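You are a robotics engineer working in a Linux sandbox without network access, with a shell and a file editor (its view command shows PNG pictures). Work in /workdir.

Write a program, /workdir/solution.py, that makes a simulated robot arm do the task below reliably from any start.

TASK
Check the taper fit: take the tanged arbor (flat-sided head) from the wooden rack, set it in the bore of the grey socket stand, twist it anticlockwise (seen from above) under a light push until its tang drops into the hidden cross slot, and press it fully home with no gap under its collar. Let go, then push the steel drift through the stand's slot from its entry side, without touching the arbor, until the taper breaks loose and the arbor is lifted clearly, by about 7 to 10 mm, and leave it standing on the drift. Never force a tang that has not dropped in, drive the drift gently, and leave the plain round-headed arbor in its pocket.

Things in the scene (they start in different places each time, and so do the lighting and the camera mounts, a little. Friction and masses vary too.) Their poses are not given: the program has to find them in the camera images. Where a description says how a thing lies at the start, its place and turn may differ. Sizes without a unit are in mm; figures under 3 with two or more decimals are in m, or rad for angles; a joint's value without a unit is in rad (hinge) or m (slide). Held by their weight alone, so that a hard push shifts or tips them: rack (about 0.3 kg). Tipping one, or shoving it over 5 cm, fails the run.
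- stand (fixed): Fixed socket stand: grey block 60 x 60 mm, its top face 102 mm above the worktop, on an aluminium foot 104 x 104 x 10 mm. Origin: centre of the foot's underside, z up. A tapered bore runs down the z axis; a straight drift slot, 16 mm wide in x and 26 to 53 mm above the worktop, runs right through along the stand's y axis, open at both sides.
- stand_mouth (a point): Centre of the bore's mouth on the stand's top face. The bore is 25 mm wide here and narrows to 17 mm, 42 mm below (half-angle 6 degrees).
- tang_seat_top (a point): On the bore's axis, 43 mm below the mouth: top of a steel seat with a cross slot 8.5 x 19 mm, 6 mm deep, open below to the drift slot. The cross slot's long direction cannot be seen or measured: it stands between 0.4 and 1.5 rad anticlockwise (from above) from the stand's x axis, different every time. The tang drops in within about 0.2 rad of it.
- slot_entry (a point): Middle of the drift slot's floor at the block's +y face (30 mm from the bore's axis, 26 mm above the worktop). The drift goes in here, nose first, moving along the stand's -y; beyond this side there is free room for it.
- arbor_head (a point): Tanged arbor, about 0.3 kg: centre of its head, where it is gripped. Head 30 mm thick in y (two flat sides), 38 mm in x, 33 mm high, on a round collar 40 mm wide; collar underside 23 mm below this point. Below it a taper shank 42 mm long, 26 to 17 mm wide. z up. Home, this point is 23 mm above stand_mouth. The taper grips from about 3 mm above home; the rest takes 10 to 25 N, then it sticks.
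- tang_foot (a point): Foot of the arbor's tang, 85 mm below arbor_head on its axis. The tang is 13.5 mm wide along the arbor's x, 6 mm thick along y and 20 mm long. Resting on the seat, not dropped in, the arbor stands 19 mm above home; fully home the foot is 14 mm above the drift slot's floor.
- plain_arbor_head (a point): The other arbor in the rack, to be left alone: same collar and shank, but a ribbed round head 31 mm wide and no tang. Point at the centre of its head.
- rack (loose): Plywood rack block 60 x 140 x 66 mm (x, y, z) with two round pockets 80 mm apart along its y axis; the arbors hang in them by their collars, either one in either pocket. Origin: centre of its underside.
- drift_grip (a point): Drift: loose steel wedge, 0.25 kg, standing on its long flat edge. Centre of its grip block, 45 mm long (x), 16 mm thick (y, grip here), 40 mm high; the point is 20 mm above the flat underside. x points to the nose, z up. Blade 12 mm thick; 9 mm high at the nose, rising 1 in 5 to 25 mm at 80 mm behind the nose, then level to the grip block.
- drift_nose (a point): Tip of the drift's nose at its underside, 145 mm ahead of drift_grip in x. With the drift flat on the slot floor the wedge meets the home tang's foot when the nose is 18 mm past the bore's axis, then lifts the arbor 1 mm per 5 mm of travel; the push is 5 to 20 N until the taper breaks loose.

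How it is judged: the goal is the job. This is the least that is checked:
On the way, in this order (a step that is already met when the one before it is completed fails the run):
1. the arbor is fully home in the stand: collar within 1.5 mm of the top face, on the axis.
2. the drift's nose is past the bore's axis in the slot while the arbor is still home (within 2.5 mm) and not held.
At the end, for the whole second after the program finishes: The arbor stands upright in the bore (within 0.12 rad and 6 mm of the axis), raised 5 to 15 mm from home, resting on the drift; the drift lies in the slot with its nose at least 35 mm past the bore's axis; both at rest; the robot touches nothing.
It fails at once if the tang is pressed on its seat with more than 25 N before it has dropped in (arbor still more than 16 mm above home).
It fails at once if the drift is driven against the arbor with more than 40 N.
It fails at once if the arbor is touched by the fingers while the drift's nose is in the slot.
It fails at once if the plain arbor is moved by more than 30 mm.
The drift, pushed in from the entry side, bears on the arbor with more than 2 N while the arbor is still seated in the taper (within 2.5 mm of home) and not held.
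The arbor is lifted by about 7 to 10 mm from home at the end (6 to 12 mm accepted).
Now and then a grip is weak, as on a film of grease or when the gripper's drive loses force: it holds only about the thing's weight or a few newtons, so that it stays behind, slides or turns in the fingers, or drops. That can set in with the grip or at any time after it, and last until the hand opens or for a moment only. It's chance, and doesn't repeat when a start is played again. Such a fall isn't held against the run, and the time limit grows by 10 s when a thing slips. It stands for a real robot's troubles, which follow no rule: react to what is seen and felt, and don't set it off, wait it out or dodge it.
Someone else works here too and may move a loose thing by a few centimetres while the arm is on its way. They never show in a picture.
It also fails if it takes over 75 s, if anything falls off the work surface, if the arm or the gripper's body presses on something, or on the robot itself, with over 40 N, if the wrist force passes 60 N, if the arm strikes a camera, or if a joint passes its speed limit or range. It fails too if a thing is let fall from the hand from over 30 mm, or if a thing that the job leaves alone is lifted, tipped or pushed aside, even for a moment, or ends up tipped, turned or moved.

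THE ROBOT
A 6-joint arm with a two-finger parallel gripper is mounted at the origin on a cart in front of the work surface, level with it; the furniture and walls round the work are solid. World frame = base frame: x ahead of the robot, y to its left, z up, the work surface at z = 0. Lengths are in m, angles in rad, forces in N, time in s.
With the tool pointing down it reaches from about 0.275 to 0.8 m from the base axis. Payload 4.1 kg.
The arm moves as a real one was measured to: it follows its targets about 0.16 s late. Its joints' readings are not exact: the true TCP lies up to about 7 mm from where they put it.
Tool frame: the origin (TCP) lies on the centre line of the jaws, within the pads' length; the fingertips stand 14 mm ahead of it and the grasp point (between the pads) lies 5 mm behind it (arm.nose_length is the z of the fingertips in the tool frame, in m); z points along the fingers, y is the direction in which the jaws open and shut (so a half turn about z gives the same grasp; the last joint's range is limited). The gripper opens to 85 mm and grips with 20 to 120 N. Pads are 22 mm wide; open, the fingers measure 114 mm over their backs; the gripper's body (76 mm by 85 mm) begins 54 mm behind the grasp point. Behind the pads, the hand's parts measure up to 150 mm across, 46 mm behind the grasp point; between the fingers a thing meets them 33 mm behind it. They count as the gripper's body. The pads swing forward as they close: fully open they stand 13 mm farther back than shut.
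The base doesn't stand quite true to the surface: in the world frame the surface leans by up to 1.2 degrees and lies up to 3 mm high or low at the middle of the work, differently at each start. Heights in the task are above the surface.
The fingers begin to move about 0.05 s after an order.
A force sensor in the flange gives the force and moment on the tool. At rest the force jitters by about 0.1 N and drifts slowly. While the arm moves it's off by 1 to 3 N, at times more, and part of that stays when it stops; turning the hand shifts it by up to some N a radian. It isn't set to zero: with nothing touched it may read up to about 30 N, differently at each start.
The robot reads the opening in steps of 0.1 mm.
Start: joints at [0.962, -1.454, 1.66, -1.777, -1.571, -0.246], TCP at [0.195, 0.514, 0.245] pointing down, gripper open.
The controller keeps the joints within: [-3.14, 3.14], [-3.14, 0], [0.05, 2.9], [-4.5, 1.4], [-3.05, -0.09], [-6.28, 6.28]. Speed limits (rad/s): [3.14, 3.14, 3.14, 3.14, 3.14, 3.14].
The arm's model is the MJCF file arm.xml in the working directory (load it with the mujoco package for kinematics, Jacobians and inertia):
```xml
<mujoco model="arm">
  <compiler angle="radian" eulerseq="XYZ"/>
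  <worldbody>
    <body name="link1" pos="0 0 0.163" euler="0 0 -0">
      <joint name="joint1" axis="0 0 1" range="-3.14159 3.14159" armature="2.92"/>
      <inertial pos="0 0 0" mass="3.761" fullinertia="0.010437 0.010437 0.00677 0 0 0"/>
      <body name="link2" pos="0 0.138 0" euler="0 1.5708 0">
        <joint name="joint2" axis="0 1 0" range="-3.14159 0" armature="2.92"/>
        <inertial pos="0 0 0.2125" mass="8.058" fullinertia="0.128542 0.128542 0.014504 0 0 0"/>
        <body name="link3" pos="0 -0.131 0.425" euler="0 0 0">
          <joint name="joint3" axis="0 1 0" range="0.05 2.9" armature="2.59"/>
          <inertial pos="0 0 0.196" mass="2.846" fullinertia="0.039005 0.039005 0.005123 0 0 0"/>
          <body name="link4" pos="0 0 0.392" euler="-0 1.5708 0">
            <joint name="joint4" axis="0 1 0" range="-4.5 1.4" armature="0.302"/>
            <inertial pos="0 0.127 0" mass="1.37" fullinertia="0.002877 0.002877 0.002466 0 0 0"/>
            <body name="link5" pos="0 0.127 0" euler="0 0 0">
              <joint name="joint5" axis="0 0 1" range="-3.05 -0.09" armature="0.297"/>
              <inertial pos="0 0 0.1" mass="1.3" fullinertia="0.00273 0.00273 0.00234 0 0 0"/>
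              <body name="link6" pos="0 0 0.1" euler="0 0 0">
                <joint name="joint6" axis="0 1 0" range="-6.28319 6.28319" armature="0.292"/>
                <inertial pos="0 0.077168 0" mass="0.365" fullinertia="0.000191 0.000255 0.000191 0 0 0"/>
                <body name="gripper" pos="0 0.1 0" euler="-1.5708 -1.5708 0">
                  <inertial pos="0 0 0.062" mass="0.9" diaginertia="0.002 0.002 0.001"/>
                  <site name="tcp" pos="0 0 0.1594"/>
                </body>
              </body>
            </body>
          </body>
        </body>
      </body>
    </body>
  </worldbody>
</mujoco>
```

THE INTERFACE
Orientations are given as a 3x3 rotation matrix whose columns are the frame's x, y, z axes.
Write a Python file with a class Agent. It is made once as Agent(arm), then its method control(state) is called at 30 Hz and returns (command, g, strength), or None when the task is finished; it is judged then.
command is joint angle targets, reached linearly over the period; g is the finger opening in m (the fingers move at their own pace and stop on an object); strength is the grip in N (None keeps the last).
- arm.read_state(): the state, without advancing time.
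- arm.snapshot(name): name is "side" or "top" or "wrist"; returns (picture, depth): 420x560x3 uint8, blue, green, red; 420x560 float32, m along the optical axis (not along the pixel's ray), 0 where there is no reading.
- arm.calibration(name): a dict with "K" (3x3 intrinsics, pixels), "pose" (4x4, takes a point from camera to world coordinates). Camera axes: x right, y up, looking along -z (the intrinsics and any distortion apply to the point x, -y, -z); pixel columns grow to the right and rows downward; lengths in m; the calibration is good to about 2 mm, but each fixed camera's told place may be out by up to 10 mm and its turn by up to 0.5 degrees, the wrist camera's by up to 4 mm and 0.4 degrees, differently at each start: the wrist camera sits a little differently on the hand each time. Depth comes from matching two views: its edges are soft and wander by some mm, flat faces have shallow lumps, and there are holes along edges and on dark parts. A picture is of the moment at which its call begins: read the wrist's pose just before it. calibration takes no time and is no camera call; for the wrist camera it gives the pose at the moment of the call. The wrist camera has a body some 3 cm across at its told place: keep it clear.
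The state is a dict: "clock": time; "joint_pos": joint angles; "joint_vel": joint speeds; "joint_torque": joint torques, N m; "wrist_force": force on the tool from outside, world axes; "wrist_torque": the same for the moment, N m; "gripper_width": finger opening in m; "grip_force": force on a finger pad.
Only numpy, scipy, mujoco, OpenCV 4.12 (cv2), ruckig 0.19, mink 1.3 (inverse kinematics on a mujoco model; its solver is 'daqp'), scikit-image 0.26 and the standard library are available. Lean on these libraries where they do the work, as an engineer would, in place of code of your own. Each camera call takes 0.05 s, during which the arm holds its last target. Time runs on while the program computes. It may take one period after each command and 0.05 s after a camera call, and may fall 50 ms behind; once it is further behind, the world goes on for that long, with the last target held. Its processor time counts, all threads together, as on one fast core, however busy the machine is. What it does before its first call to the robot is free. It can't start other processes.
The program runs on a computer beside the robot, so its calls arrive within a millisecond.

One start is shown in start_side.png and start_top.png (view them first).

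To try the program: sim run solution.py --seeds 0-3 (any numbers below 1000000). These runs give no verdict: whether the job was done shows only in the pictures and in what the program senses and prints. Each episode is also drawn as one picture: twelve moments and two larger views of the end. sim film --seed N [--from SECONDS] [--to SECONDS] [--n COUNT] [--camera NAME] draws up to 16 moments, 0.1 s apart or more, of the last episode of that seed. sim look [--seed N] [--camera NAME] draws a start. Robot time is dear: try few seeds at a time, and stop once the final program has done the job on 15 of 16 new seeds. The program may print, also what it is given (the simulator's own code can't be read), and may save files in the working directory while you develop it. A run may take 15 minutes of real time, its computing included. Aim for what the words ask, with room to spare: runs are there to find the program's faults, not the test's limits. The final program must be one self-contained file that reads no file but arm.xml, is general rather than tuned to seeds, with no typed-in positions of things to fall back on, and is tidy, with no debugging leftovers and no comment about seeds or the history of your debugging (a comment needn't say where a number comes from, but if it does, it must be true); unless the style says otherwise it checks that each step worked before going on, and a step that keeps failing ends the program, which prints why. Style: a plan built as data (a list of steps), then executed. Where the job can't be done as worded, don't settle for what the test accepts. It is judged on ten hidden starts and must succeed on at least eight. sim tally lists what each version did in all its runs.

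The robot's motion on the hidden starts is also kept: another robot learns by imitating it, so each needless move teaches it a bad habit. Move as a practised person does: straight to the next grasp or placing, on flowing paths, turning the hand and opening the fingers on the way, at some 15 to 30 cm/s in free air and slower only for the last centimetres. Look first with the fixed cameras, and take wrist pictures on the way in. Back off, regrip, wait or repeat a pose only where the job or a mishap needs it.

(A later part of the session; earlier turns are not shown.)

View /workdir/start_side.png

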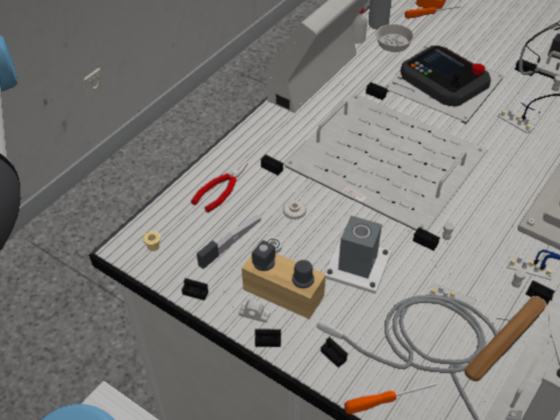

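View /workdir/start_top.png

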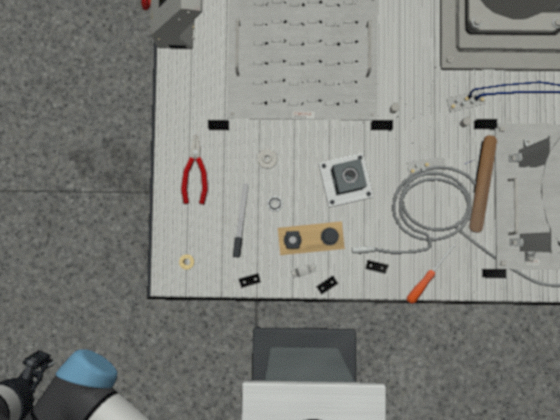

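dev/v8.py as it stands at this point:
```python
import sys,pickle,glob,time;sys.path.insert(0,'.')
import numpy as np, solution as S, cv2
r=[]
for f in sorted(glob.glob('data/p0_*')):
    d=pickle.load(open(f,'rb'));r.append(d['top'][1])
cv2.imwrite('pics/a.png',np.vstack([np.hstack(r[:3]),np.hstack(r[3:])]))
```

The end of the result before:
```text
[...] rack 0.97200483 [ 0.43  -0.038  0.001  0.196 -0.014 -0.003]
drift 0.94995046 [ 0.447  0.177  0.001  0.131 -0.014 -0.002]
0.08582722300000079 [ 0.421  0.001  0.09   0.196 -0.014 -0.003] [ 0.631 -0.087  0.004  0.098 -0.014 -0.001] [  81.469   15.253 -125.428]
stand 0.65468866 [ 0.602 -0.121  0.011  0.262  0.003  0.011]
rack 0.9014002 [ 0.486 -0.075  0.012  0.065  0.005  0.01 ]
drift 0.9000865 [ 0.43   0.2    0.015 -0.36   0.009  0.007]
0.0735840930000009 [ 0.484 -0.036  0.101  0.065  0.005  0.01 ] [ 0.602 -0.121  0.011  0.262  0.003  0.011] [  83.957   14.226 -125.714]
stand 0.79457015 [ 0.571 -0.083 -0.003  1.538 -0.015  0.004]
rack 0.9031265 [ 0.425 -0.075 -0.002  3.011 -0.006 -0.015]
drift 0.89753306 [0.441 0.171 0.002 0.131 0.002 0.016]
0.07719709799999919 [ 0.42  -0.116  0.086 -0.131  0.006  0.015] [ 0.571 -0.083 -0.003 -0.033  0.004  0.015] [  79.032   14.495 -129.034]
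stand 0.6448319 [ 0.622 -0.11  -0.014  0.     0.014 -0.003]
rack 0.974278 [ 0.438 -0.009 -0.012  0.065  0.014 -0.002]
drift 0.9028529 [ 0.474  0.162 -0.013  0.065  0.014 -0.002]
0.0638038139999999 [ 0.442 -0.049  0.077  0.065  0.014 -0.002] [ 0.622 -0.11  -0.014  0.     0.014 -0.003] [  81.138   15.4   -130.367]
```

```bash
cd /workdir; cat > dev/v8.py <<'E'
import sys,pickle,glob,time;sys.path.insert(0,'.')
import numpy as np, solution as S, cv2
r=[]
for f in sorted(glob.glob('data/p0_*')):
    d=pickle.load(open(f,'rb'));c,im,dep=d['top'];v=S.View(im,dep,c['K'],c['pose'],None);b=v.worktop(np.eye(4),.003)
    T,sc=v.find(S.STAND,b,.102,np.arange(12)*np.pi/24,.009)
    T2,s2=v.match(S.STAND,T@S.grid(S.span(.014,15),S.span(.014,15),yaw=S.span(.8,25)),.009);print(sc,s2,S.coords(T2).round(3))
    H=v.probe(v.depth,T2[None],S.STAND.solid);print(((H[0]-H[1])*1e3).round()[0])
    big=cv2.resize(im,None,fx=5,fy=5,interpolation=cv2.INTER_CUBIC)
    for P,col in((S.STAND.dark,(0,0,255)),(S.STAND.light,(0,255,0)),(S.STAND.solid[:12],(255,0,0))):
        for u in v.project(S.carry(S.inv(v.camera)@T2,P)):cv2.circle(big,tuple(((u+.5)*5).astype(int)),2,col,-1)
    u=(v.project(S.carry(S.inv(v.camera)@T2,np.zeros((1,3))))[0]*5).astype(int);r.append(big[u[1]-200:u[1]+200,u[0]-200:u[0]+200])
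cv2.imwrite('pics/a.png',np.vstack([np.hstack(r[:3]),np.hstack(r[3:])]))
E
python dev/v8.py
```

View /workdir/pics/a.png

```text
0.80373824 0.80373824 [ 0.639 -0.12   0.008 -0.098 -0.004  0.017]
[  1.   2.   2.   4.  14.  27.  22.  17.   5.   0.   3.   9.  -0.   2.
 -47.  -1.  -4.   3. -89.   1.]
0.87222165 0.8816651 [ 0.629 -0.048 -0.009  0.196  0.017  0.009]
[ 3.000e+00 -3.000e+00  0.000e+00  2.000e+00  5.000e+00  7.000e+00
 -1.000e+00 -1.305e+03  7.000e+00  1.000e+00 -1.306e+03  3.000e+00
 -3.000e+00 -3.000e+00 -3.300e+01 -4.000e+00 -5.500e+01 -1.000e+00
 -1.399e+03  1.000e+00]
0.82617235 0.8458961 [ 0.631 -0.089  0.004  0.098 -0.014 -0.001]
[  5.   1.  -3.   5.  22.  22.   7.  12.   6.   2.   3.   4.  -3.  -1.
  -3.  -5. -47.  -5. -53.   2.]
0.65468866 0.8375719 [ 0.608 -0.118  0.011 -0.138  0.007  0.009]
[ 5.000e+00  6.000e+00  6.000e+00  5.000e+00 -1.297e+03 -1.297e+03
  2.500e+01 -1.297e+03  5.000e+00  6.000e+00  5.000e+00  9.000e+00
  2.000e+00 -2.000e+00 -9.000e+00  5.000e+00 -1.385e+03 -1.000e+00
 -8.100e+01  4.000e+00]
0.79457015 0.8122415 [ 0.569 -0.081 -0.003  1.538 -0.015  0.004]
[ 3.000e+00  8.000e+00  6.000e+00  1.000e+01  6.000e+00  2.000e+00
  2.000e+00  8.000e+00  9.000e+00  1.000e+00  3.000e+00  3.000e+00
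 -7.900e+01 -8.000e+00 -2.000e+00 -4.000e+00 -5.000e+01  1.000e+00
 -1.419e+03 -2.000e+00]
0.6448319 0.8541024 [ 0.622 -0.116 -0.014 -0.067  0.014 -0.004]
[ 2.500e+01  4.000e+00  2.000e+00  0.000e+00 -1.313e+03  7.000e+00
  8.000e+00  4.000e+00  4.000e+00 -1.000e+00  8.000e+00  4.000e+00
 -5.000e+00 -0.000e+00 -1.406e+03 -2.900e+01 -4.000e+00 -3.000e+00
 -1.200e+01 -4.000e+00]
```

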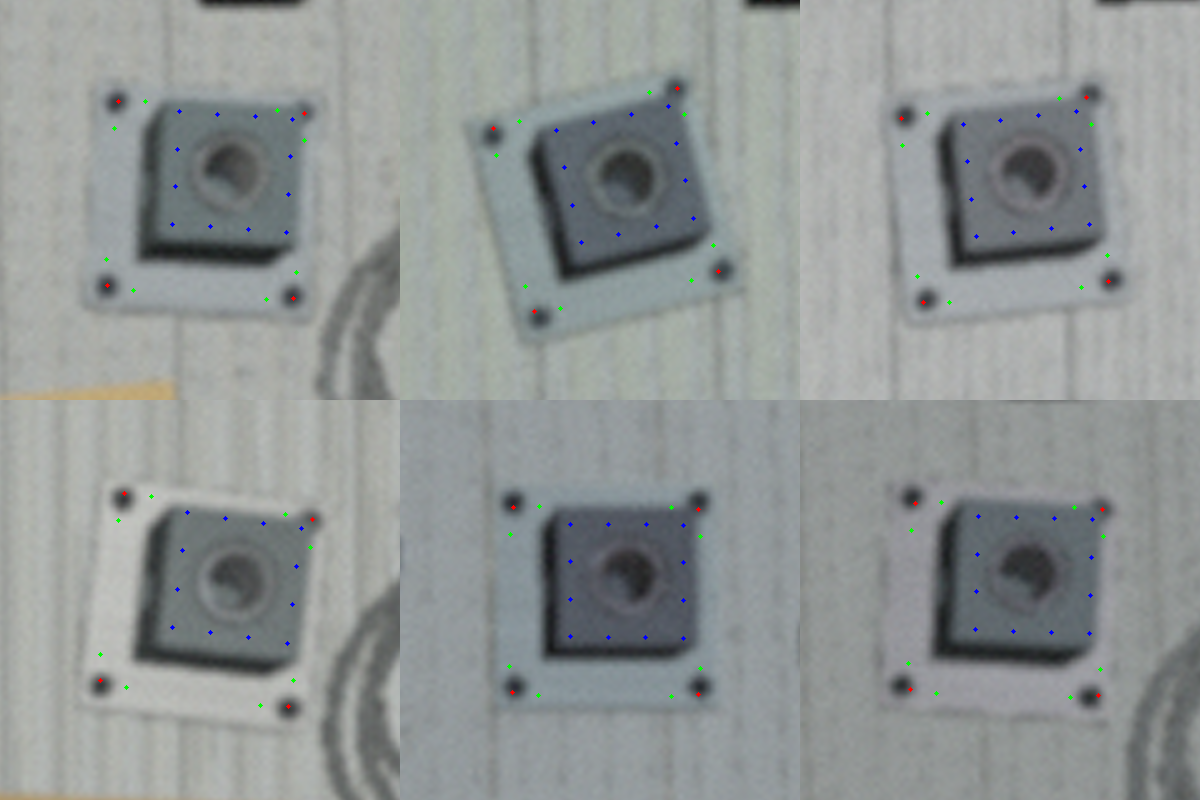

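```bash
cd /workdir; python - <<'E'
s=open('solution.py').read()
s=s.replace('''"survey")

        def stud''','''"survey")
        shift = span(18 * MM, 19)
        found["stand"], _ = view.match(
            STAND, found["stand"] @ grid(shift, shift, yaw=span(np.pi / 4, 25)), 9 * MM)

        def stud''')
open('solution.py','w').write(s)
E
python dev/mk.py; time sim run dev/run.py --seeds 1-2
```

```text
seed 1: ran (29.65 s, 0.42 s of it while the program computed)
  peaks (forces smoothed over 0.04 s; joint_speed as a share of its limit): {'wrist_N': 59.56, 'joint_speed': 0.51}
  printed:
    stand 0.8480289 [ 0.626 -0.049 -0.009  0.262  0.015  0.01 ]
    rack 0.9240346 [ 0.45   0.06  -0.005  0.131  0.016  0.008]
    drift 0.8989482 [ 0.459  0.216 -0.004 -0.033  0.017  0.005]
    True
    True
    True
    True
    True
    log /workdir/data/r_14949.pkl end 28.0
seed 2: ran (38.78 s, 0.52 s of it while the program computed)
  peaks (forces smoothed over 0.04 s; joint_speed as a share of its limit): {'wrist_N': 36.35, 'joint_speed': 0.53}; upsets: ['drift was moved 19 mm at 1.8 s']
  printed:
    stand 0.7009438 [ 0.644 -0.127  0.008  1.276 -0.017 -0.002]
    rack 0.90158343 [ 0.519 -0.027  0.009  0.065 -0.008  0.015]
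    drift 0.91076887 [ 0.459  0.159  0.011  0.    -0.007  0.016]
    True
    True
    True
    True
    True
    log /workdir/data/r_4559.pkl end 36.9
seed 1 drawn, picture: /workdir/pics/film_12_1.png
seed 2 drawn, picture: /workdir/pics/film_12_2.png
2 run

real	2m53.624s
user	0m0.042s
sys	0m0.015s
```

```bash
cd /workdir; cat > dev/show.py <<'E'
import sys,pickle;sys.path.insert(0,'.')
import numpy as np,cv2,solution as S
np.set_printoptions(precision=1,suppress=True,linewidth=220)
sh,log,im,dp=pickle.load(open(sys.argv[1],'rb'))
if len(sys.argv)>2:
    a,b,k=float(sys.argv[2]),float(sys.argv[3]),int(sys.argv[4])
    for l in [l for l in log if a<=l['t']<=b][::k]:
        print('%5.2f %-22s'%(l['t'],l['w'][:22]),' '.join('%7.2f'%x for x in l['act'][:3]*1e3),'%6.3f'%l['act'][3],'| e',' '.join('%6.2f'%x for x in (l['now']-l['act'])[:3]*1e3),'| F',' '.join('%5.1f'%x for x in l['F']-l['zero']),'| M',' '.join('%5.2f'%x for x in l['M']),'g %.1f %.0f'%(l['g']*1e3,l['gf']))
else:
    w=None
    for l in log:
        if l['w'].split('/')[0]!=w: w=l['w'].split('/')[0];print('%.1f'%l['t'],w,end='; ')
    print('\nslow',[(round(l['t'],1),round(l['cpu'],2)) for l in log if l['cpu']>.05])
    ims=[]
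    for s,i in zip(sh,im):
        if i is not None and s['K'][0,0]<500:
            i=(255*(i/255)**.7).astype(np.uint8);cv2.putText(i,'%d %.1f %s'%(sh.index(s) if 0 else [id(x) for x in sh].index(id(s)),s['t'],s['tag']),(5,15),0,.5,(0,0,255));ims.append(i)
    while len(ims)%5:ims.append(ims[0]*0)
    cv2.imwrite('pics/a.png',np.vstack([np.hstack(ims[i:i+5]) for i in range(0,len(ims),5)]))
E
python dev/show.py data/r_14949.pkl; python dev/show.py data/r_14949.pkl 6 28 4
```

View /workdir/pics/a.png

```text
0.0 survey; 0.2 grip_arbor; 4.1 lift_arbor; 4.8 set_in_bore; 9.9 twist; 11.7 press; 17.5 grip_drift; 20.7 carry_drift; 28.0 ; 
slow [(0.0, 0.23), (5.4, 0.07), (8.0, 0.11), (19.5, 0.21)]
 6.02 set_in_bore/until       620.76  -48.91  200.40  0.281 | e   8.01  -3.56   0.40 | F   1.5   0.3  -4.1 | M -0.08 -0.05 -0.18 g 28.9 79
 6.15 set_in_bore/until       626.85  -51.72  200.42  0.293 | e   2.87  -8.96   0.38 | F   1.0   0.7  -3.9 | M  0.01  0.01 -0.19 g 28.9 79
 6.28 set_in_bore/until       628.98  -57.91  200.43  0.300 | e   1.68  -8.96   0.37 | F   0.5   0.4  -4.3 | M -0.05  0.06 -0.17 g 28.9 79
 6.47 set_in_bore/until       630.20  -65.74  199.90  0.308 | e   0.54  -1.48   0.33 | F   0.7  -0.3  -0.2 | M -0.13  0.04 -0.17 g 28.9 79
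 6.60 set_in_bore/until       630.56  -66.92  199.82  0.310 | e   0.56   0.02  -3.68 | F   1.3   0.1   0.1 | M -0.06  0.04 -0.18 g 28.9 79
 6.73 set_in_bore/until       630.96  -66.88  197.06  0.313 | e   0.16  -0.02 -11.24 | F   0.5  -0.9   1.3 | M -0.06  0.04 -0.19 g 28.9 79
 6.87 set_in_bore/until       631.05  -66.90  188.86  0.314 | e   0.08  -0.00 -13.70 | F   1.4   0.4   0.3 | M -0.06  0.04 -0.19 g 28.9 79
 7.00 set_in_bore/until       631.04  -66.89  178.63  0.314 | e   0.08  -0.01 -14.14 | F   1.2  -0.6   0.7 | M -0.06  0.02 -0.19 g 28.9 79
 7.13 set_in_bore/until       631.04  -66.87  168.04  0.314 | e   0.09  -0.03 -14.18 | F  -0.2   0.1   1.4 | M -0.07  0.02 -0.19 g 28.9 79
 7.27 set_in_bore/until       631.02  -66.86  157.49  0.314 | e   0.11  -0.04 -10.15 | F   0.5  -1.3   0.1 | M -0.05  0.03 -0.19 g 28.9 79
 7.40 set_in_bore/until       630.92  -66.84  149.65  0.314 | e   0.20  -0.06  -2.65 | F   0.8  -1.0   0.0 | M -0.05  0.04 -0.18 g 28.9 79
 7.58 set_in_bore/pause/unti  631.04  -66.99  147.12  0.314 | e   0.52   0.10   0.05 | F  -0.1  -0.5   0.6 | M -0.07  0.05 -0.17 g 28.9 79
 7.72 set_in_bore/pause/unti  631.26  -66.89  146.90  0.315 | e   0.35   0.02   0.28 | F   0.4  -0.3   0.9 | M -0.07  0.02 -0.19 g 28.9 79
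 7.85 set_in_bore             631.42  -66.83  146.85  0.316 | e   0.19  -0.04   0.12 | F   0.2   0.3   0.2 | M -0.07  0.03 -0.18 g 28.9 79
 7.98 set_in_bore             631.46  -66.82  146.71  0.316 | e   0.15  -0.05  -0.01 | F   0.4  -0.3   0.3 | M -0.06  0.02 -0.19 g 28.9 79
 8.12 set_in_bore             631.47  -66.82  146.47  0.316 | e   0.15  -0.05  -0.03 | F   0.2  -0.1   0.7 | M -0.07  0.03 -0.19 g 28.9 79
 8.25 set_in_bore             631.47  -66.81  146.21  0.316 | e   0.15  -0.05  -0.04 | F   0.4   0.0   0.3 | M -0.07  0.02 -0.19 g 28.9 79
 8.38 set_in_bore             631.47  -66.82  145.95  0.316 | e   0.15  -0.05  -0.04 | F   0.4   0.0   0.6 | M -0.04  0.02 -0.19 g 28.9 79
 8.52 set_in_bore             631.47  -66.81  145.67  0.316 | e   0.15  -0.06  -0.03 | F  -0.0   0.0   0.7 | M -0.05  0.03 -0.19 g 28.9 79
 8.65 set_in_bore             631.47  -66.82  145.41  0.316 | e   0.15  -0.05  -0.04 | F   0.2   0.1   0.3 | M -0.05  0.03 -0.18 g 28.9 79
 8.78 set_in_bore             631.47  -66.81  145.14  0.316 | e   0.15  -0.06  -0.03 | F   0.1   0.3   0.3 | M -0.06  0.04 -0.16 g 28.9 79
 8.92 set_in_bore             631.47  -66.82  144.88  0.316 | e   0.15  -0.05  -0.04 | F  -0.3   0.3   0.4 | M -0.05  0.04 -0.19 g 28.9 79
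 9.05 set_in_bore             631.47  -66.81  144.61  0.316 | e   0.15  -0.06  -0.04 | F   0.2   0.1   0.2 | M -0.06  0.03 -0.18 g 28.9 79
 9.18 set_in_bore             631.47  -66.82  144.34  0.316 | e   0.15  -0.05  -0.03 | F   0.4  -0.2   0.5 | M -0.07  0.03 -0.18 g 28.9 79
 9.32 set_in_bore             631.51  -66.82  144.20  0.316 | e   0.10  -0.05  -0.16 | F  -0.5   0.5   2.5 | M  0.02  0.21 -0.19 g 28.9 79
 9.45 set_in_bore/pause/unti  631.56  -66.84  144.10  0.316 | e   0.06  -0.03  -0.20 | F  -0.7   0.2   4.7 | M  0.06  0.35 -0.18 g 28.9 79
 9.58 set_in_bore/pause/unti  631.60  -66.84  144.06  0.316 | e   0.02  -0.03  -0.15 | F  -1.0   0.4   5.3 | M  0.07  0.41 -0.18 g 28.9 79
 9.72 set_in_bore/pause/unti  631.60  -66.84  144.05  0.316 | e   0.01  -0.03  -0.15 | F  -0.6   0.4   5.6 | M  0.08  0.43 -0.19 g 28.9 79
 9.85 set_in_bore/pause/unti  631.61  -66.84  144.05  0.316 | e   0.01  -0.03  -0.14 | F  -1.1   0.6   5.7 | M  0.09  0.43 -0.19 g 28.9 80
 9.98 twist                   631.61  -66.84  144.05  0.316 | e   0.01  -0.03  -0.14 | F  -0.8   0.8   5.8 | M  0.09  0.42 -0.19 g 28.9 80
10.12 twist                   631.60  -66.84  144.05  0.318 | e   0.01  -0.03  -0.12 | F  -0.8   0.4   5.4 | M  0.07  0.40 -0.18 g 28.9 80
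10.25 twist                   631.66  -66.88  144.07  0.337 | e  -0.04   0.02  -0.15 | F   0.5  -0.3   4.5 | M -0.07  0.13 -0.19 g 28.9 80
10.38 twist                   631.68  -66.91  144.07  0.372 | e  -0.06   0.04  -0.15 | F   1.0  -0.3   4.4 | M -0.10  0.05 -0.19 g 28.9 80
10.52 twist                   631.68  -66.91  144.05  0.411 | e  -0.06   0.04  -0.15 | F   1.5  -0.1   4.3 | M -0.11  0.03 -0.18 g 28.9 80
10.65 twist                   631.68  -66.91  144.04  0.451 | e  -0.06   0.04  -0.16 | F   1.3  -0.1   3.6 | M -0.12  0.04 -0.18 g 28.9 80
10.78 twist                   631.67  -66.90  144.00  0.491 | e  -0.05   0.03  -0.15 | F   1.7   0.4   3.6 | M -0.12  0.01 -0.18 g 28.9 80
10.92 twist                   631.66  -66.90  143.97  0.531 | e  -0.05   0.03  -0.14 | F   1.9   0.2   3.4 | M -0.12  0.02 -0.19 g 28.9 80
11.05 twist                   631.65  -66.90  143.91  0.571 | e  -0.04   0.03  -0.12 | F   1.6   0.3   3.4 | M -0.12  0.02 -0.18 g 28.9 80
11.18 twist                   631.63  -66.89  143.85  0.611 | e  -0.02   0.02  -0.09 | F   1.8  -0.1   3.1 | M -0.12  0.01 -0.17 g 28.9 80
11.32 twist                   631.62  -66.88  143.76  0.651 | e   0.00   0.01  -0.05 | F   2.0   0.3   2.5 | M -0.11  0.01 -0.18 g 28.9 79
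11.45 twist                   631.54  -66.81  143.59  0.691 | e   0.08  -0.06  -0.08 | F   2.7  -0.9  -0.1 | M -0.20 -0.13 -0.17 g 28.9 79
11.58 twist                   631.54  -66.87  143.34  0.731 | e   0.07   0.00  -0.20 | F   3.2  -0.2  -0.2 | M -0.20 -0.17 -0.16 g 28.9 79
11.72 press/until             631.53  -66.95  142.99  0.771 | e   0.03  -0.01  -0.03 | F   2.6  -1.0  -0.4 | M -0.16 -0.08 -0.17 g 28.9 79
11.90 press/until             631.52  -66.93  142.59  0.788 | e   0.23  -0.09  -1.32 | F   2.3  -0.2  -0.0 | M -0.14 -0.04 -0.17 g 28.9 79
12.03 press/until             631.60  -66.97  141.49  0.775 | e   0.15  -0.05  -2.22 | F   3.0  -0.9  -0.1 | M -0.12 -0.02 -0.19 g 28.9 79
12.17 press/until             631.62  -66.98  139.66  0.772 | e   0.13  -0.04  -2.40 | F   2.6  -0.4  -0.5 | M -0.14 -0.04 -0.17 g 28.9 79
12.30 press/until             631.63  -67.00  137.69  0.771 | e   0.12  -0.02  -2.43 | F   2.5   0.1   0.6 | M -0.13 -0.09 -0.14 g 28.9 79
12.43 press/until             631.63  -67.01  135.70  0.771 | e   0.12  -0.01  -2.43 | F   2.1  -0.9   0.6 | M -0.16 -0.09 -0.16 g 28.9 79
12.57 press/until             631.63  -67.01  133.70  0.771 | e   0.12  -0.01  -2.44 | F   2.5  -0.0   0.9 | M -0.16 -0.10 -0.16 g 28.9 79
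12.70 press/until             631.64  -67.00  131.72  0.771 | e   0.11  -0.02  -1.72 | F   2.1   0.3   1.2 | M -0.17 -0.12 -0.13 g 28.9 79
12.83 press                   631.63  -67.01  130.21  0.771 | e   0.12  -0.01  -0.41 | F   2.3  -0.2   0.1 | M -0.19 -0.13 -0.16 g 28.9 79
12.97 press                   631.64  -67.00  129.67  0.771 | e   0.11  -0.02  -0.13 | F   2.5   0.1   0.1 | M -0.18 -0.10 -0.15 g 28.9 79
13.10 press                   631.64  -67.01  129.36  0.771 | e   0.11  -0.01  -0.09 | F   2.5  -0.2   0.2 | M -0.18 -0.13 -0.14 g 28.9 79
13.23 press                   631.64  -67.00  129.08  0.771 | e   0.11  -0.01  -0.08 | F   2.3  -0.3   0.4 | M -0.17 -0.11 -0.16 g 28.9 79
13.37 press                   631.64  -67.01  128.82  0.771 | e   0.11  -0.01  -0.09 | F   2.8  -0.1   0.6 | M -0.18 -0.12 -0.16 g 28.9 79
13.50 press                   631.64  -67.00  128.55  0.771 | e   0.11  -0.02  -0.08 | F   2.4  -0.1   0.6 | M -0.17 -0.12 -0.15 g 28.9 79
13.63 press                   631.64  -67.00  128.28  0.771 | e   0.11  -0.01  -0.08 | F   2.4  -0.4   0.2 | M -0.16 -0.10 -0.15 g 28.9 79
13.77 press                   631.64  -67.00  128.02  0.771 | e   0.11  -0.02  -0.09 | F   2.8   0.3   0.2 | M -0.15 -0.09 -0.16 g 28.9 79
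13.90 press                   631.64  -66.99  127.77  0.771 | e   0.11  -0.03  -0.11 | F   2.5   0.6   0.3 | M -0.14 -0.04 -0.15 g 28.9 79
14.03 press                   631.64  -66.99  127.54  0.771 | e   0.11  -0.03  -0.14 | F   2.4   0.7   0.6 | M -0.12  0.01 -0.15 g 28.9 79
14.17 press                   631.65  -66.99  127.32  0.771 | e   0.10  -0.03  -0.18 | F   2.1   0.4   1.8 | M -0.08  0.12 -0.16 g 28.9 79
14.30 press                   631.66  -66.99  127.12  0.771 | e   0.09  -0.03  -0.25 | F   1.5   0.7   2.6 | M -0.06  0.26 -0.15 g 28.9 79
14.43 press                   631.66  -66.99  126.93  0.771 | e   0.09  -0.02  -0.33 | F   0.6   0.8   3.5 | M  0.00  0.46 -0.15 g 28.9 79
14.57 press                   631.67  -66.99  126.76  0.771 | e   0.08  -0.03  -0.43 | F  -0.6   0.9   5.2 | M  0.04  0.67 -0.17 g 28.9 79
14.70 press                   631.67  -66.99  126.61  0.771 | e   0.08  -0.02  -0.54 | F  -0.5   1.4   6.8 | M  0.10  0.92 -0.16 g 28.9 80
14.83 press                   631.68  -66.99  126.47  0.771 | e   0.07  -0.03  -0.67 | F  -1.8   1.6   8.6 | M  0.18  1.19 -0.16 g 28.9 80
14.97 press                   631.69  -66.99  126.34  0.771 | e   0.06  -0.03  -0.80 | F  -2.9   1.8  10.4 | M  0.23  1.48 -0.18 g 28.9 80
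15.10 press                   631.69  -66.98  126.21  0.771 | e   0.06  -0.03  -0.94 | F  -3.9   1.4  12.6 | M  0.31  1.78 -0.18 g 28.9 81
15.23 press                   631.70  -66.98  126.09  0.771 | e   0.05  -0.04  -1.09 | F  -5.3   2.2  14.8 | M  0.37  2.11 -0.18 g 28.9 81
15.37 press                   631.70  -66.99  125.97  0.771 | e   0.05  -0.03  -1.24 | F  -6.1   2.1  16.8 | M  0.46  2.42 -0.17 g 28.9 81
15.50 press                   631.71  -66.98  125.86  0.771 | e   0.03  -0.04  -1.40 | F  -7.2   2.3  18.6 | M  0.53  2.77 -0.19 g 28.9 82
15.63 press                   631.72  -66.99  125.76  0.771 | e   0.03  -0.03  -1.56 | F  -8.5   2.6  20.7 | M  0.63  3.12 -0.20 g 28.9 82
15.77 press                   631.73  -66.98  125.67  0.771 | e   0.02  -0.04  -1.74 | F  -9.6   3.2  23.3 | M  0.70  3.51 -0.20 g 28.9 82
15.90 press                   631.74  -66.98  125.58  0.771 | e   0.01  -0.04  -1.91 | F -11.2   3.4  26.0 | M  0.81  3.92 -0.20 g 28.9 82
16.03 press                   631.75  -66.98  125.49  0.771 | e  -0.00  -0.04  -2.09 | F -13.3   3.6  28.3 | M  0.91  4.30 -0.21 g 28.9 83
16.17 press                   631.76  -66.98  125.41  0.771 | e  -0.01  -0.04  -2.27 | F -13.9   3.9  31.0 | M  0.97  4.65 -0.20 g 28.9 83
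16.30 press/pause/until       631.77  -66.98  125.32  0.771 | e  -0.02  -0.04  -2.32 | F -15.5   4.4  33.3 | M  1.06  5.04 -0.22 g 28.9 83
16.43 press/pause/until       631.77  -66.98  125.27  0.771 | e  -0.02  -0.04  -2.27 | F -16.1   4.3  34.7 | M  1.12  5.23 -0.22 g 28.9 84
16.57 press/pause/until       631.77  -66.98  125.26  0.771 | e  -0.02  -0.04  -2.26 | F -16.4   4.3  34.8 | M  1.13  5.27 -0.22 g 28.9 84
16.70 press/let_go/until      631.77  -66.98  125.26  0.771 | e  -0.02  -0.04  -2.26 | F -16.6   4.4  34.8 | M  1.11  5.27 -0.22 g 28.9 84
16.88 press/let_go/until      631.78  -66.98  123.63  0.771 | e  -0.03  -0.04  -0.63 | F   2.2   0.2   2.2 | M -0.10  0.05 -0.15 g 39.7 0
17.02 press/until             631.74  -67.02  123.06  0.771 | e   0.00  -0.00   2.15 | F   1.9   0.3   2.4 | M -0.09  0.03 -0.16 g 52.0 0
17.15 press/until             631.66  -66.97  124.67  0.771 | e   0.09  -0.05  14.04 | F   2.3   1.0   1.9 | M -0.07  0.04 -0.16 g 52.0 0
17.28 press/until             631.64  -66.97  134.40  0.771 | e   0.11  -0.05  25.53 | F   2.8  -0.6   1.7 | M -0.09  0.04 -0.17 g 52.0 0
17.42 press/until             631.85  -67.05  152.58  0.771 | e  -0.10   0.03  23.45 | F   2.0  -0.1   1.9 | M -0.10  0.03 -0.16 g 52.0 0
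17.60 grip_drift/until        618.60  -80.12  158.92  0.770 | e  -0.77   1.01   6.38 | F   2.5   0.4   3.4 | M -0.09  0.01 -0.18 g 50.6 0
17.73 grip_drift/until        618.01  -79.22  163.85  0.768 | e  -5.68  10.35   1.47 | F   2.8   0.4   2.5 | M -0.14  0.00 -0.16 g 44.0 0
17.87 grip_drift/until        613.99  -71.77  164.96  0.747 | e -14.68  27.09   0.36 | F   4.1  -0.8   3.0 | M -0.20 -0.03 -0.17 g 44.0 0
18.00 grip_drift/until        603.71  -52.43  165.18  0.693 | e -21.78  40.06   0.15 | F   2.7  -0.9   2.9 | M -0.22  0.03 -0.19 g 44.0 0
18.13 grip_drift/until        588.36  -23.50  165.36  0.614 | e -24.11  44.02  -0.04 | F   1.9   0.3   2.1 | M -0.21  0.19 -0.19 g 44.0 0
18.27 grip_drift/until        571.24    8.63  165.48  0.527 | e -24.68  44.77  -0.15 | F   1.4  -0.4   2.5 | M -0.24  0.32 -0.20 g 44.0 0
18.40 grip_drift/until        553.73   41.42  165.47  0.438 | e -24.85  44.85  -0.15 | F   1.8  -1.4   1.5 | M -0.22  0.45 -0.20 g 44.0 0
18.53 grip_drift/until        536.12   74.33  165.37  0.349 | e -24.93  44.82  -0.05 | F  -0.9  -1.0   3.6 | M -0.21  0.56 -0.22 g 44.0 0
18.67 grip_drift/approach/un  518.49  107.32  165.18  0.261 | e -23.21  44.70  -2.07 | F   0.1  -1.1   1.6 | M -0.18  0.69 -0.19 g 44.0 0
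18.80 grip_drift/approach/un  502.07  140.27  163.29  0.179 | e -20.62  43.73 -11.27 | F  -0.5   0.0   2.2 | M -0.09  0.81 -0.19 g 44.0 0
18.93 grip_drift/approach/un  487.63  172.29  154.96  0.106 | e -19.87  34.44 -16.28 | F  -1.1  -0.8   2.1 | M  0.02  0.88 -0.17 g 44.0 0
19.12 grip_drift/approach/un  470.75  203.86  139.91  0.024 | e -10.87  12.87 -17.03 | F  -2.7   0.2   0.7 | M  0.09  0.96 -0.16 g 44.0 0
19.25 grip_drift/approach/un  463.14  213.49  127.52 -0.015 | e  -2.07  -1.60 -24.47 | F  -1.8   1.1   1.8 | M  0.19  1.07 -0.12 g 44.0 0
19.38 grip_drift/approach/un  461.52  212.91  109.72 -0.031 | e   1.92 -10.60 -26.67 | F  -1.8   0.9   0.8 | M  0.17  1.08 -0.15 g 44.0 0
19.52 grip_drift/take/until   463.16  205.82   90.28 -0.038 | e   1.99  -6.42 -27.05 | F  -0.2   0.0   0.0 | M  0.10  1.03 -0.20 g 44.0 0
19.77 grip_drift/take/until   465.20  199.80   65.94 -0.042 | e   0.00  -1.70 -22.72 | F   0.7  -1.3   0.4 | M  0.12  0.97 -0.19 g 44.0 0
19.91 grip_drift/take/until   465.48  198.67   49.74 -0.033 | e  -0.23  -2.98 -26.51 | F   0.5   0.6   0.5 | M  0.11  1.01 -0.16 g 44.0 0
20.04 grip_drift/take/until   465.54  196.56   30.35 -0.021 | e  -0.29  -0.88 -24.29 | F  -1.0  -0.0  -0.0 | M  0.07  1.04 -0.20 g 44.0 0
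20.18 grip_drift/take/until   465.41  195.81   12.58 -0.017 | e  -0.16  -0.14 -12.29 | F  -0.3   0.1   0.5 | M  0.07  1.08 -0.21 g 44.0 0
20.31 grip_drift/take/until   465.21  195.65    3.02 -0.016 | e   0.04   0.03  -2.86 | F   0.1  -0.1  -1.5 | M  0.10  1.10 -0.19 g 44.0 0
20.44 grip_drift/take/until   465.21  195.66    0.64 -0.016 | e   0.05   0.02  -0.48 | F   0.7   0.2  -0.8 | M  0.09  1.06 -0.19 g 38.1 0
20.57 grip_drift/take/until   465.24  195.67    0.23 -0.016 | e   0.02   0.01  -0.07 | F   0.4  -0.3  -0.5 | M  0.08  1.05 -0.19 g 18.2 0
20.71 carry_drift/until       465.38  195.68    0.39 -0.016 | e  -0.13   0.00  -0.20 | F  -0.7  -1.0   2.9 | M -0.01  0.88 -0.27 g 14.6 117
20.89 carry_drift/until       465.35  195.66    0.43 -0.016 | e  -0.10   0.02   4.03 | F   0.8  -0.8  -0.2 | M  0.06  0.93 -0.21 g 14.6 117
21.02 carry_drift/until       464.95  195.62    2.95 -0.016 | e   0.30   0.06  15.21 | F   0.3  -0.4  -3.3 | M  0.09  1.60 -0.19 g 14.6 117
21.16 carry_drift/until       465.04  195.64   13.31 -0.016 | e   0.21   0.04  17.18 | F   0.9   0.1  -3.7 | M  0.08  1.54 -0.20 g 14.6 117
21.34 carry_drift/until       465.23  195.68   27.90 -0.016 | e   1.07  -0.66   5.10 | F  -0.3  -0.0  -2.5 | M  0.09  1.47 -0.18 g 14.6 117
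21.48 carry_drift/until       465.97  195.11   31.67 -0.026 | e   6.83  -4.17   1.33 | F  -0.6   0.2  -2.2 | M  0.12  1.53 -0.18 g 14.6 117
21.61 carry_drift/until       470.70  191.94   32.32 -0.077 | e  15.32  -9.30   0.68 | F  -1.8  -0.5  -2.2 | M  0.18  1.57 -0.19 g 14.6 117
21.74 carry_drift/until       481.59  185.00   32.21 -0.192 | e  22.65 -13.80   0.79 | F  -1.5  -0.0  -1.8 | M  0.35  1.48 -0.17 g 14.6 117
21.88 carry_drift/until       497.82  174.86   31.81 -0.364 | e  25.36 -15.55   1.19 | F  -1.0  -0.1  -2.0 | M  0.58  1.42 -0.22 g 14.5 120
22.01 carry_drift/until       516.26  163.51   31.62 -0.557 | e  25.87 -16.09   1.38 | F  -1.2   2.7  -3.2 | M  0.87  1.27 -0.16 g 14.5 120
22.14 carry_drift/until       535.18  151.89   31.55 -0.756 | e  25.87 -16.35   1.45 | F  -0.8   4.4  -3.4 | M  1.11  1.08 -0.17 g 14.5 120
22.27 carry_drift/until       554.22  140.27   31.60 -0.955 | e  23.58 -15.25   1.40 | F   0.3   3.8  -1.6 | M  1.30  0.81 -0.14 g 14.5 120
22.41 carry_drift/until       571.76  129.50   31.89 -1.137 | e  16.58 -11.09   1.11 | F  -0.8   4.4  -3.2 | M  1.44  0.52 -0.09 g 14.5 120
22.54 carry_drift/until       584.23  121.48   32.32 -1.268 | e   8.01  -5.52   0.68 | F   0.2   5.7  -2.5 | M  1.47  0.30 -0.06 g 14.5 120
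22.68 carry_drift/until       590.36  117.32   32.64 -1.335 | e   2.10  -1.50   0.36 | F   0.2   5.6  -2.2 | M  1.51  0.23 -0.07 g 14.5 120
22.81 carry_drift/pause/unti  591.94  115.84   31.27 -1.354 | e   0.54  -0.33   0.34 | F   0.2   6.1  -2.3 | M  1.54  0.24 -0.08 g 14.5 120
22.99 carry_drift/pause/unti  592.32  115.56   31.31 -1.359 | e   1.95  -0.96   0.30 | F  -0.3   6.3  -2.1 | M  1.54  0.25 -0.10 g 14.5 120
23.12 carry_drift/until       593.47  114.99   31.34 -1.366 | e   1.20  -0.61   0.27 | F  -0.3  -0.3  -0.3 | M  1.54  0.23 -0.10 g 14.5 120
23.26 carry_drift/until       594.35  114.42   31.31 -1.371 | e   1.39  -3.59   0.30 | F   0.5  -0.1  -0.3 | M  1.58  0.23 -0.08 g 14.5 120
23.39 carry_drift/until       595.24  112.02   31.32 -1.371 | e   1.67  -7.73   0.30 | F  -0.1  -0.3  -0.3 | M  1.60  0.25 -0.09 g 14.5 120
23.52 carry_drift/until       596.34  106.53   31.31 -1.372 | e   1.73  -8.77   0.30 | F   0.1  -0.0  -0.7 | M  1.58  0.22 -0.09 g 14.5 120
23.71 carry_drift/pause/unti  597.89  101.16   30.51 -1.369 | e  -0.51   0.90   0.08 | F -15.5  49.6  15.9 | M  8.73  3.15 -1.90 g 14.5 126
23.84 carry_drift/pause/unti  597.45  102.05   30.61 -1.369 | e  -0.07   0.02  -0.02 | F  -4.5  12.3   4.0 | M  3.47  1.16 -0.76 g 14.5 122
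23.98 carry_drift             597.27  102.41   30.45 -1.371 | e   0.11  -0.34  -0.12 | F   6.3 -17.2  -5.6 | M  2.20  0.52 -0.29 g 14.5 121
24.11 carry_drift             597.27  102.48   30.27 -1.371 | e   0.11  -0.42  -0.48 | F   6.3 -17.6  -5.4 | M  1.97  0.40 -0.21 g 14.5 121
24.24 carry_drift             597.30  102.55   29.87 -1.371 | e   0.08  -0.48  -0.61 | F   5.9 -17.0  -4.3 | M  1.98  0.39 -0.19 g 14.5 121
24.38 carry_drift             597.31  102.64   29.40 -1.371 | e   0.07  -0.57  -0.67 | F   5.7 -15.6  -3.6 | M  2.04  0.43 -0.24 g 14.5 121
24.51 carry_drift             597.33  102.73   28.90 -1.371 | e   0.05  -0.66  -0.71 | F   5.6 -14.3  -3.4 | M  2.14  0.45 -0.24 g 14.5 121
24.64 carry_drift             597.36  102.81   28.43 -1.371 | e   0.02  -0.75  -0.77 | F   5.5 -13.4  -3.2 | M  2.26  0.47 -0.22 g 14.5 121
24.77 carry_drift             597.36  102.91   27.92 -1.371 | e   0.02  -0.84  -0.80 | F   5.4 -12.3  -1.9 | M  2.31  0.50 -0.25 g 14.5 121
24.91 carry_drift             597.39  103.00   27.44 -1.371 | e  -0.01  -0.93  -0.85 | F   4.7 -11.4  -1.2 | M  2.32  0.54 -0.30 g 14.5 121
25.04 carry_drift             597.41  103.09   26.95 -1.371 | e  -0.03  -1.02  -0.89 | F   4.3 -10.2  -0.1 | M  2.38  0.59 -0.33 g 14.5 121
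25.18 carry_drift             597.16  102.94   25.88 -1.371 | e   0.22  -0.88  -0.36 | F   7.2 -13.8  -5.7 | M  3.16  0.41  0.10 g 14.5 121
25.31 carry_drift             597.21  102.97   25.45 -1.371 | e   0.17  -0.90  -0.46 | F   6.4 -13.5  -4.8 | M  3.02  0.56 -0.12 g 14.5 121
25.44 carry_drift             597.19  102.96   24.91 -1.371 | e   0.19  -0.90  -0.45 | F   5.7 -13.5  -4.8 | M  3.01  0.56 -0.14 g 14.5 121
25.57 carry_drift             597.19  102.97   24.37 -1.371 | e   0.19  -0.90  -0.45 | F   5.7 -13.4  -5.1 | M  3.03  0.56 -0.15 g 14.5 121
25.71 carry_drift             597.18  102.96   23.83 -1.371 | e   0.20  -0.90  -0.44 | F   6.5 -13.1  -5.3 | M  3.01  0.57 -0.13 g 14.5 121
25.84 carry_drift             597.18  102.96   23.30 -1.371 | e   0.20  -0.89  -0.45 | F   6.2 -13.1  -5.4 | M  3.01  0.56 -0.15 g 14.5 121
25.98 carry_drift             597.18  102.96   22.77 -1.371 | e   0.20  -0.89  -0.44 | F   6.1 -13.1  -5.7 | M  3.01  0.57 -0.14 g 14.5 121
26.11 carry_drift/until       597.19  102.96   22.23 -1.371 | e   0.20  -0.92  -0.31 | F   5.9 -13.8  -5.4 | M  3.01  0.56 -0.15 g 14.5 121
26.24 carry_drift/until       597.20  102.84   21.79 -1.371 | e   0.38  -1.79   0.14 | F   6.0 -13.0  -5.7 | M  3.15  0.59 -0.16 g 14.5 121
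26.38 carry_drift/until       597.29  102.63   21.63 -1.370 | e   0.49  -2.63   0.29 | F   4.3  -7.5  -4.7 | M  4.12  0.89 -0.25 g 14.5 122
26.51 carry_drift/until       597.39  102.38   21.52 -1.370 | e   0.60  -3.42   0.40 | F   0.7   1.4  -1.9 | M  5.40  1.45 -0.64 g 14.5 123
26.64 carry_drift/until       597.52  102.16   21.52 -1.369 | e   0.67  -4.25   0.40 | F  -2.1  10.1   1.2 | M  6.67  2.02 -1.05 g 14.5 124
26.77 carry_drift/until       597.63  101.89   21.42 -1.368 | e   0.76  -5.03   0.50 | F  -4.4  17.7   2.9 | M  8.21  2.47 -1.17 g 14.5 125
26.91 carry_drift/until       597.77  101.70   21.44 -1.367 | e   0.83  -5.88   0.48 | F  -7.5  26.9   6.1 | M  9.51  3.07 -1.62 g 14.5 126
27.09 carry_drift/let_go/unt  598.04  100.14   21.90 -1.367 | e  -0.23   1.51  -0.45 | F   7.9 -24.5  -4.7 | M  0.80  0.09 -0.07 g 20.4 0
27.23 carry_drift/until       597.92  100.85   21.58 -1.367 | e  -0.12   0.80   0.15 | F   7.6 -23.0  -5.5 | M  1.11  0.15 -0.10 g 40.2 0
27.36 carry_drift/until       597.77  101.48   21.77 -1.367 | e   0.03   0.17   6.97 | F   7.4 -22.8  -5.8 | M  1.12  0.13 -0.09 g 44.0 0
27.49 carry_drift/until       597.64  101.57   26.66 -1.367 | e   0.16   0.08  22.65 | F   7.0 -23.0  -6.3 | M  1.18  0.15 -0.09 g 44.0 0
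27.62 carry_drift/until       597.72  101.59   42.57 -1.367 | e   0.09   0.06  34.82 | F   8.2 -22.4  -5.8 | M  1.16  0.17 -0.09 g 44.0 0
27.76 carry_drift/until       598.01  101.67   67.51 -1.367 | e  -0.21  -0.02  32.57 | F   7.1 -22.8  -5.2 | M  1.08  0.15 -0.09 g 44.0 0
27.89 carry_drift/until       598.18  101.72   91.40 -1.367 | e  -0.38  -0.08  17.92 | F   7.7 -22.0  -5.5 | M  1.05  0.13 -0.08 g 44.0 0
```

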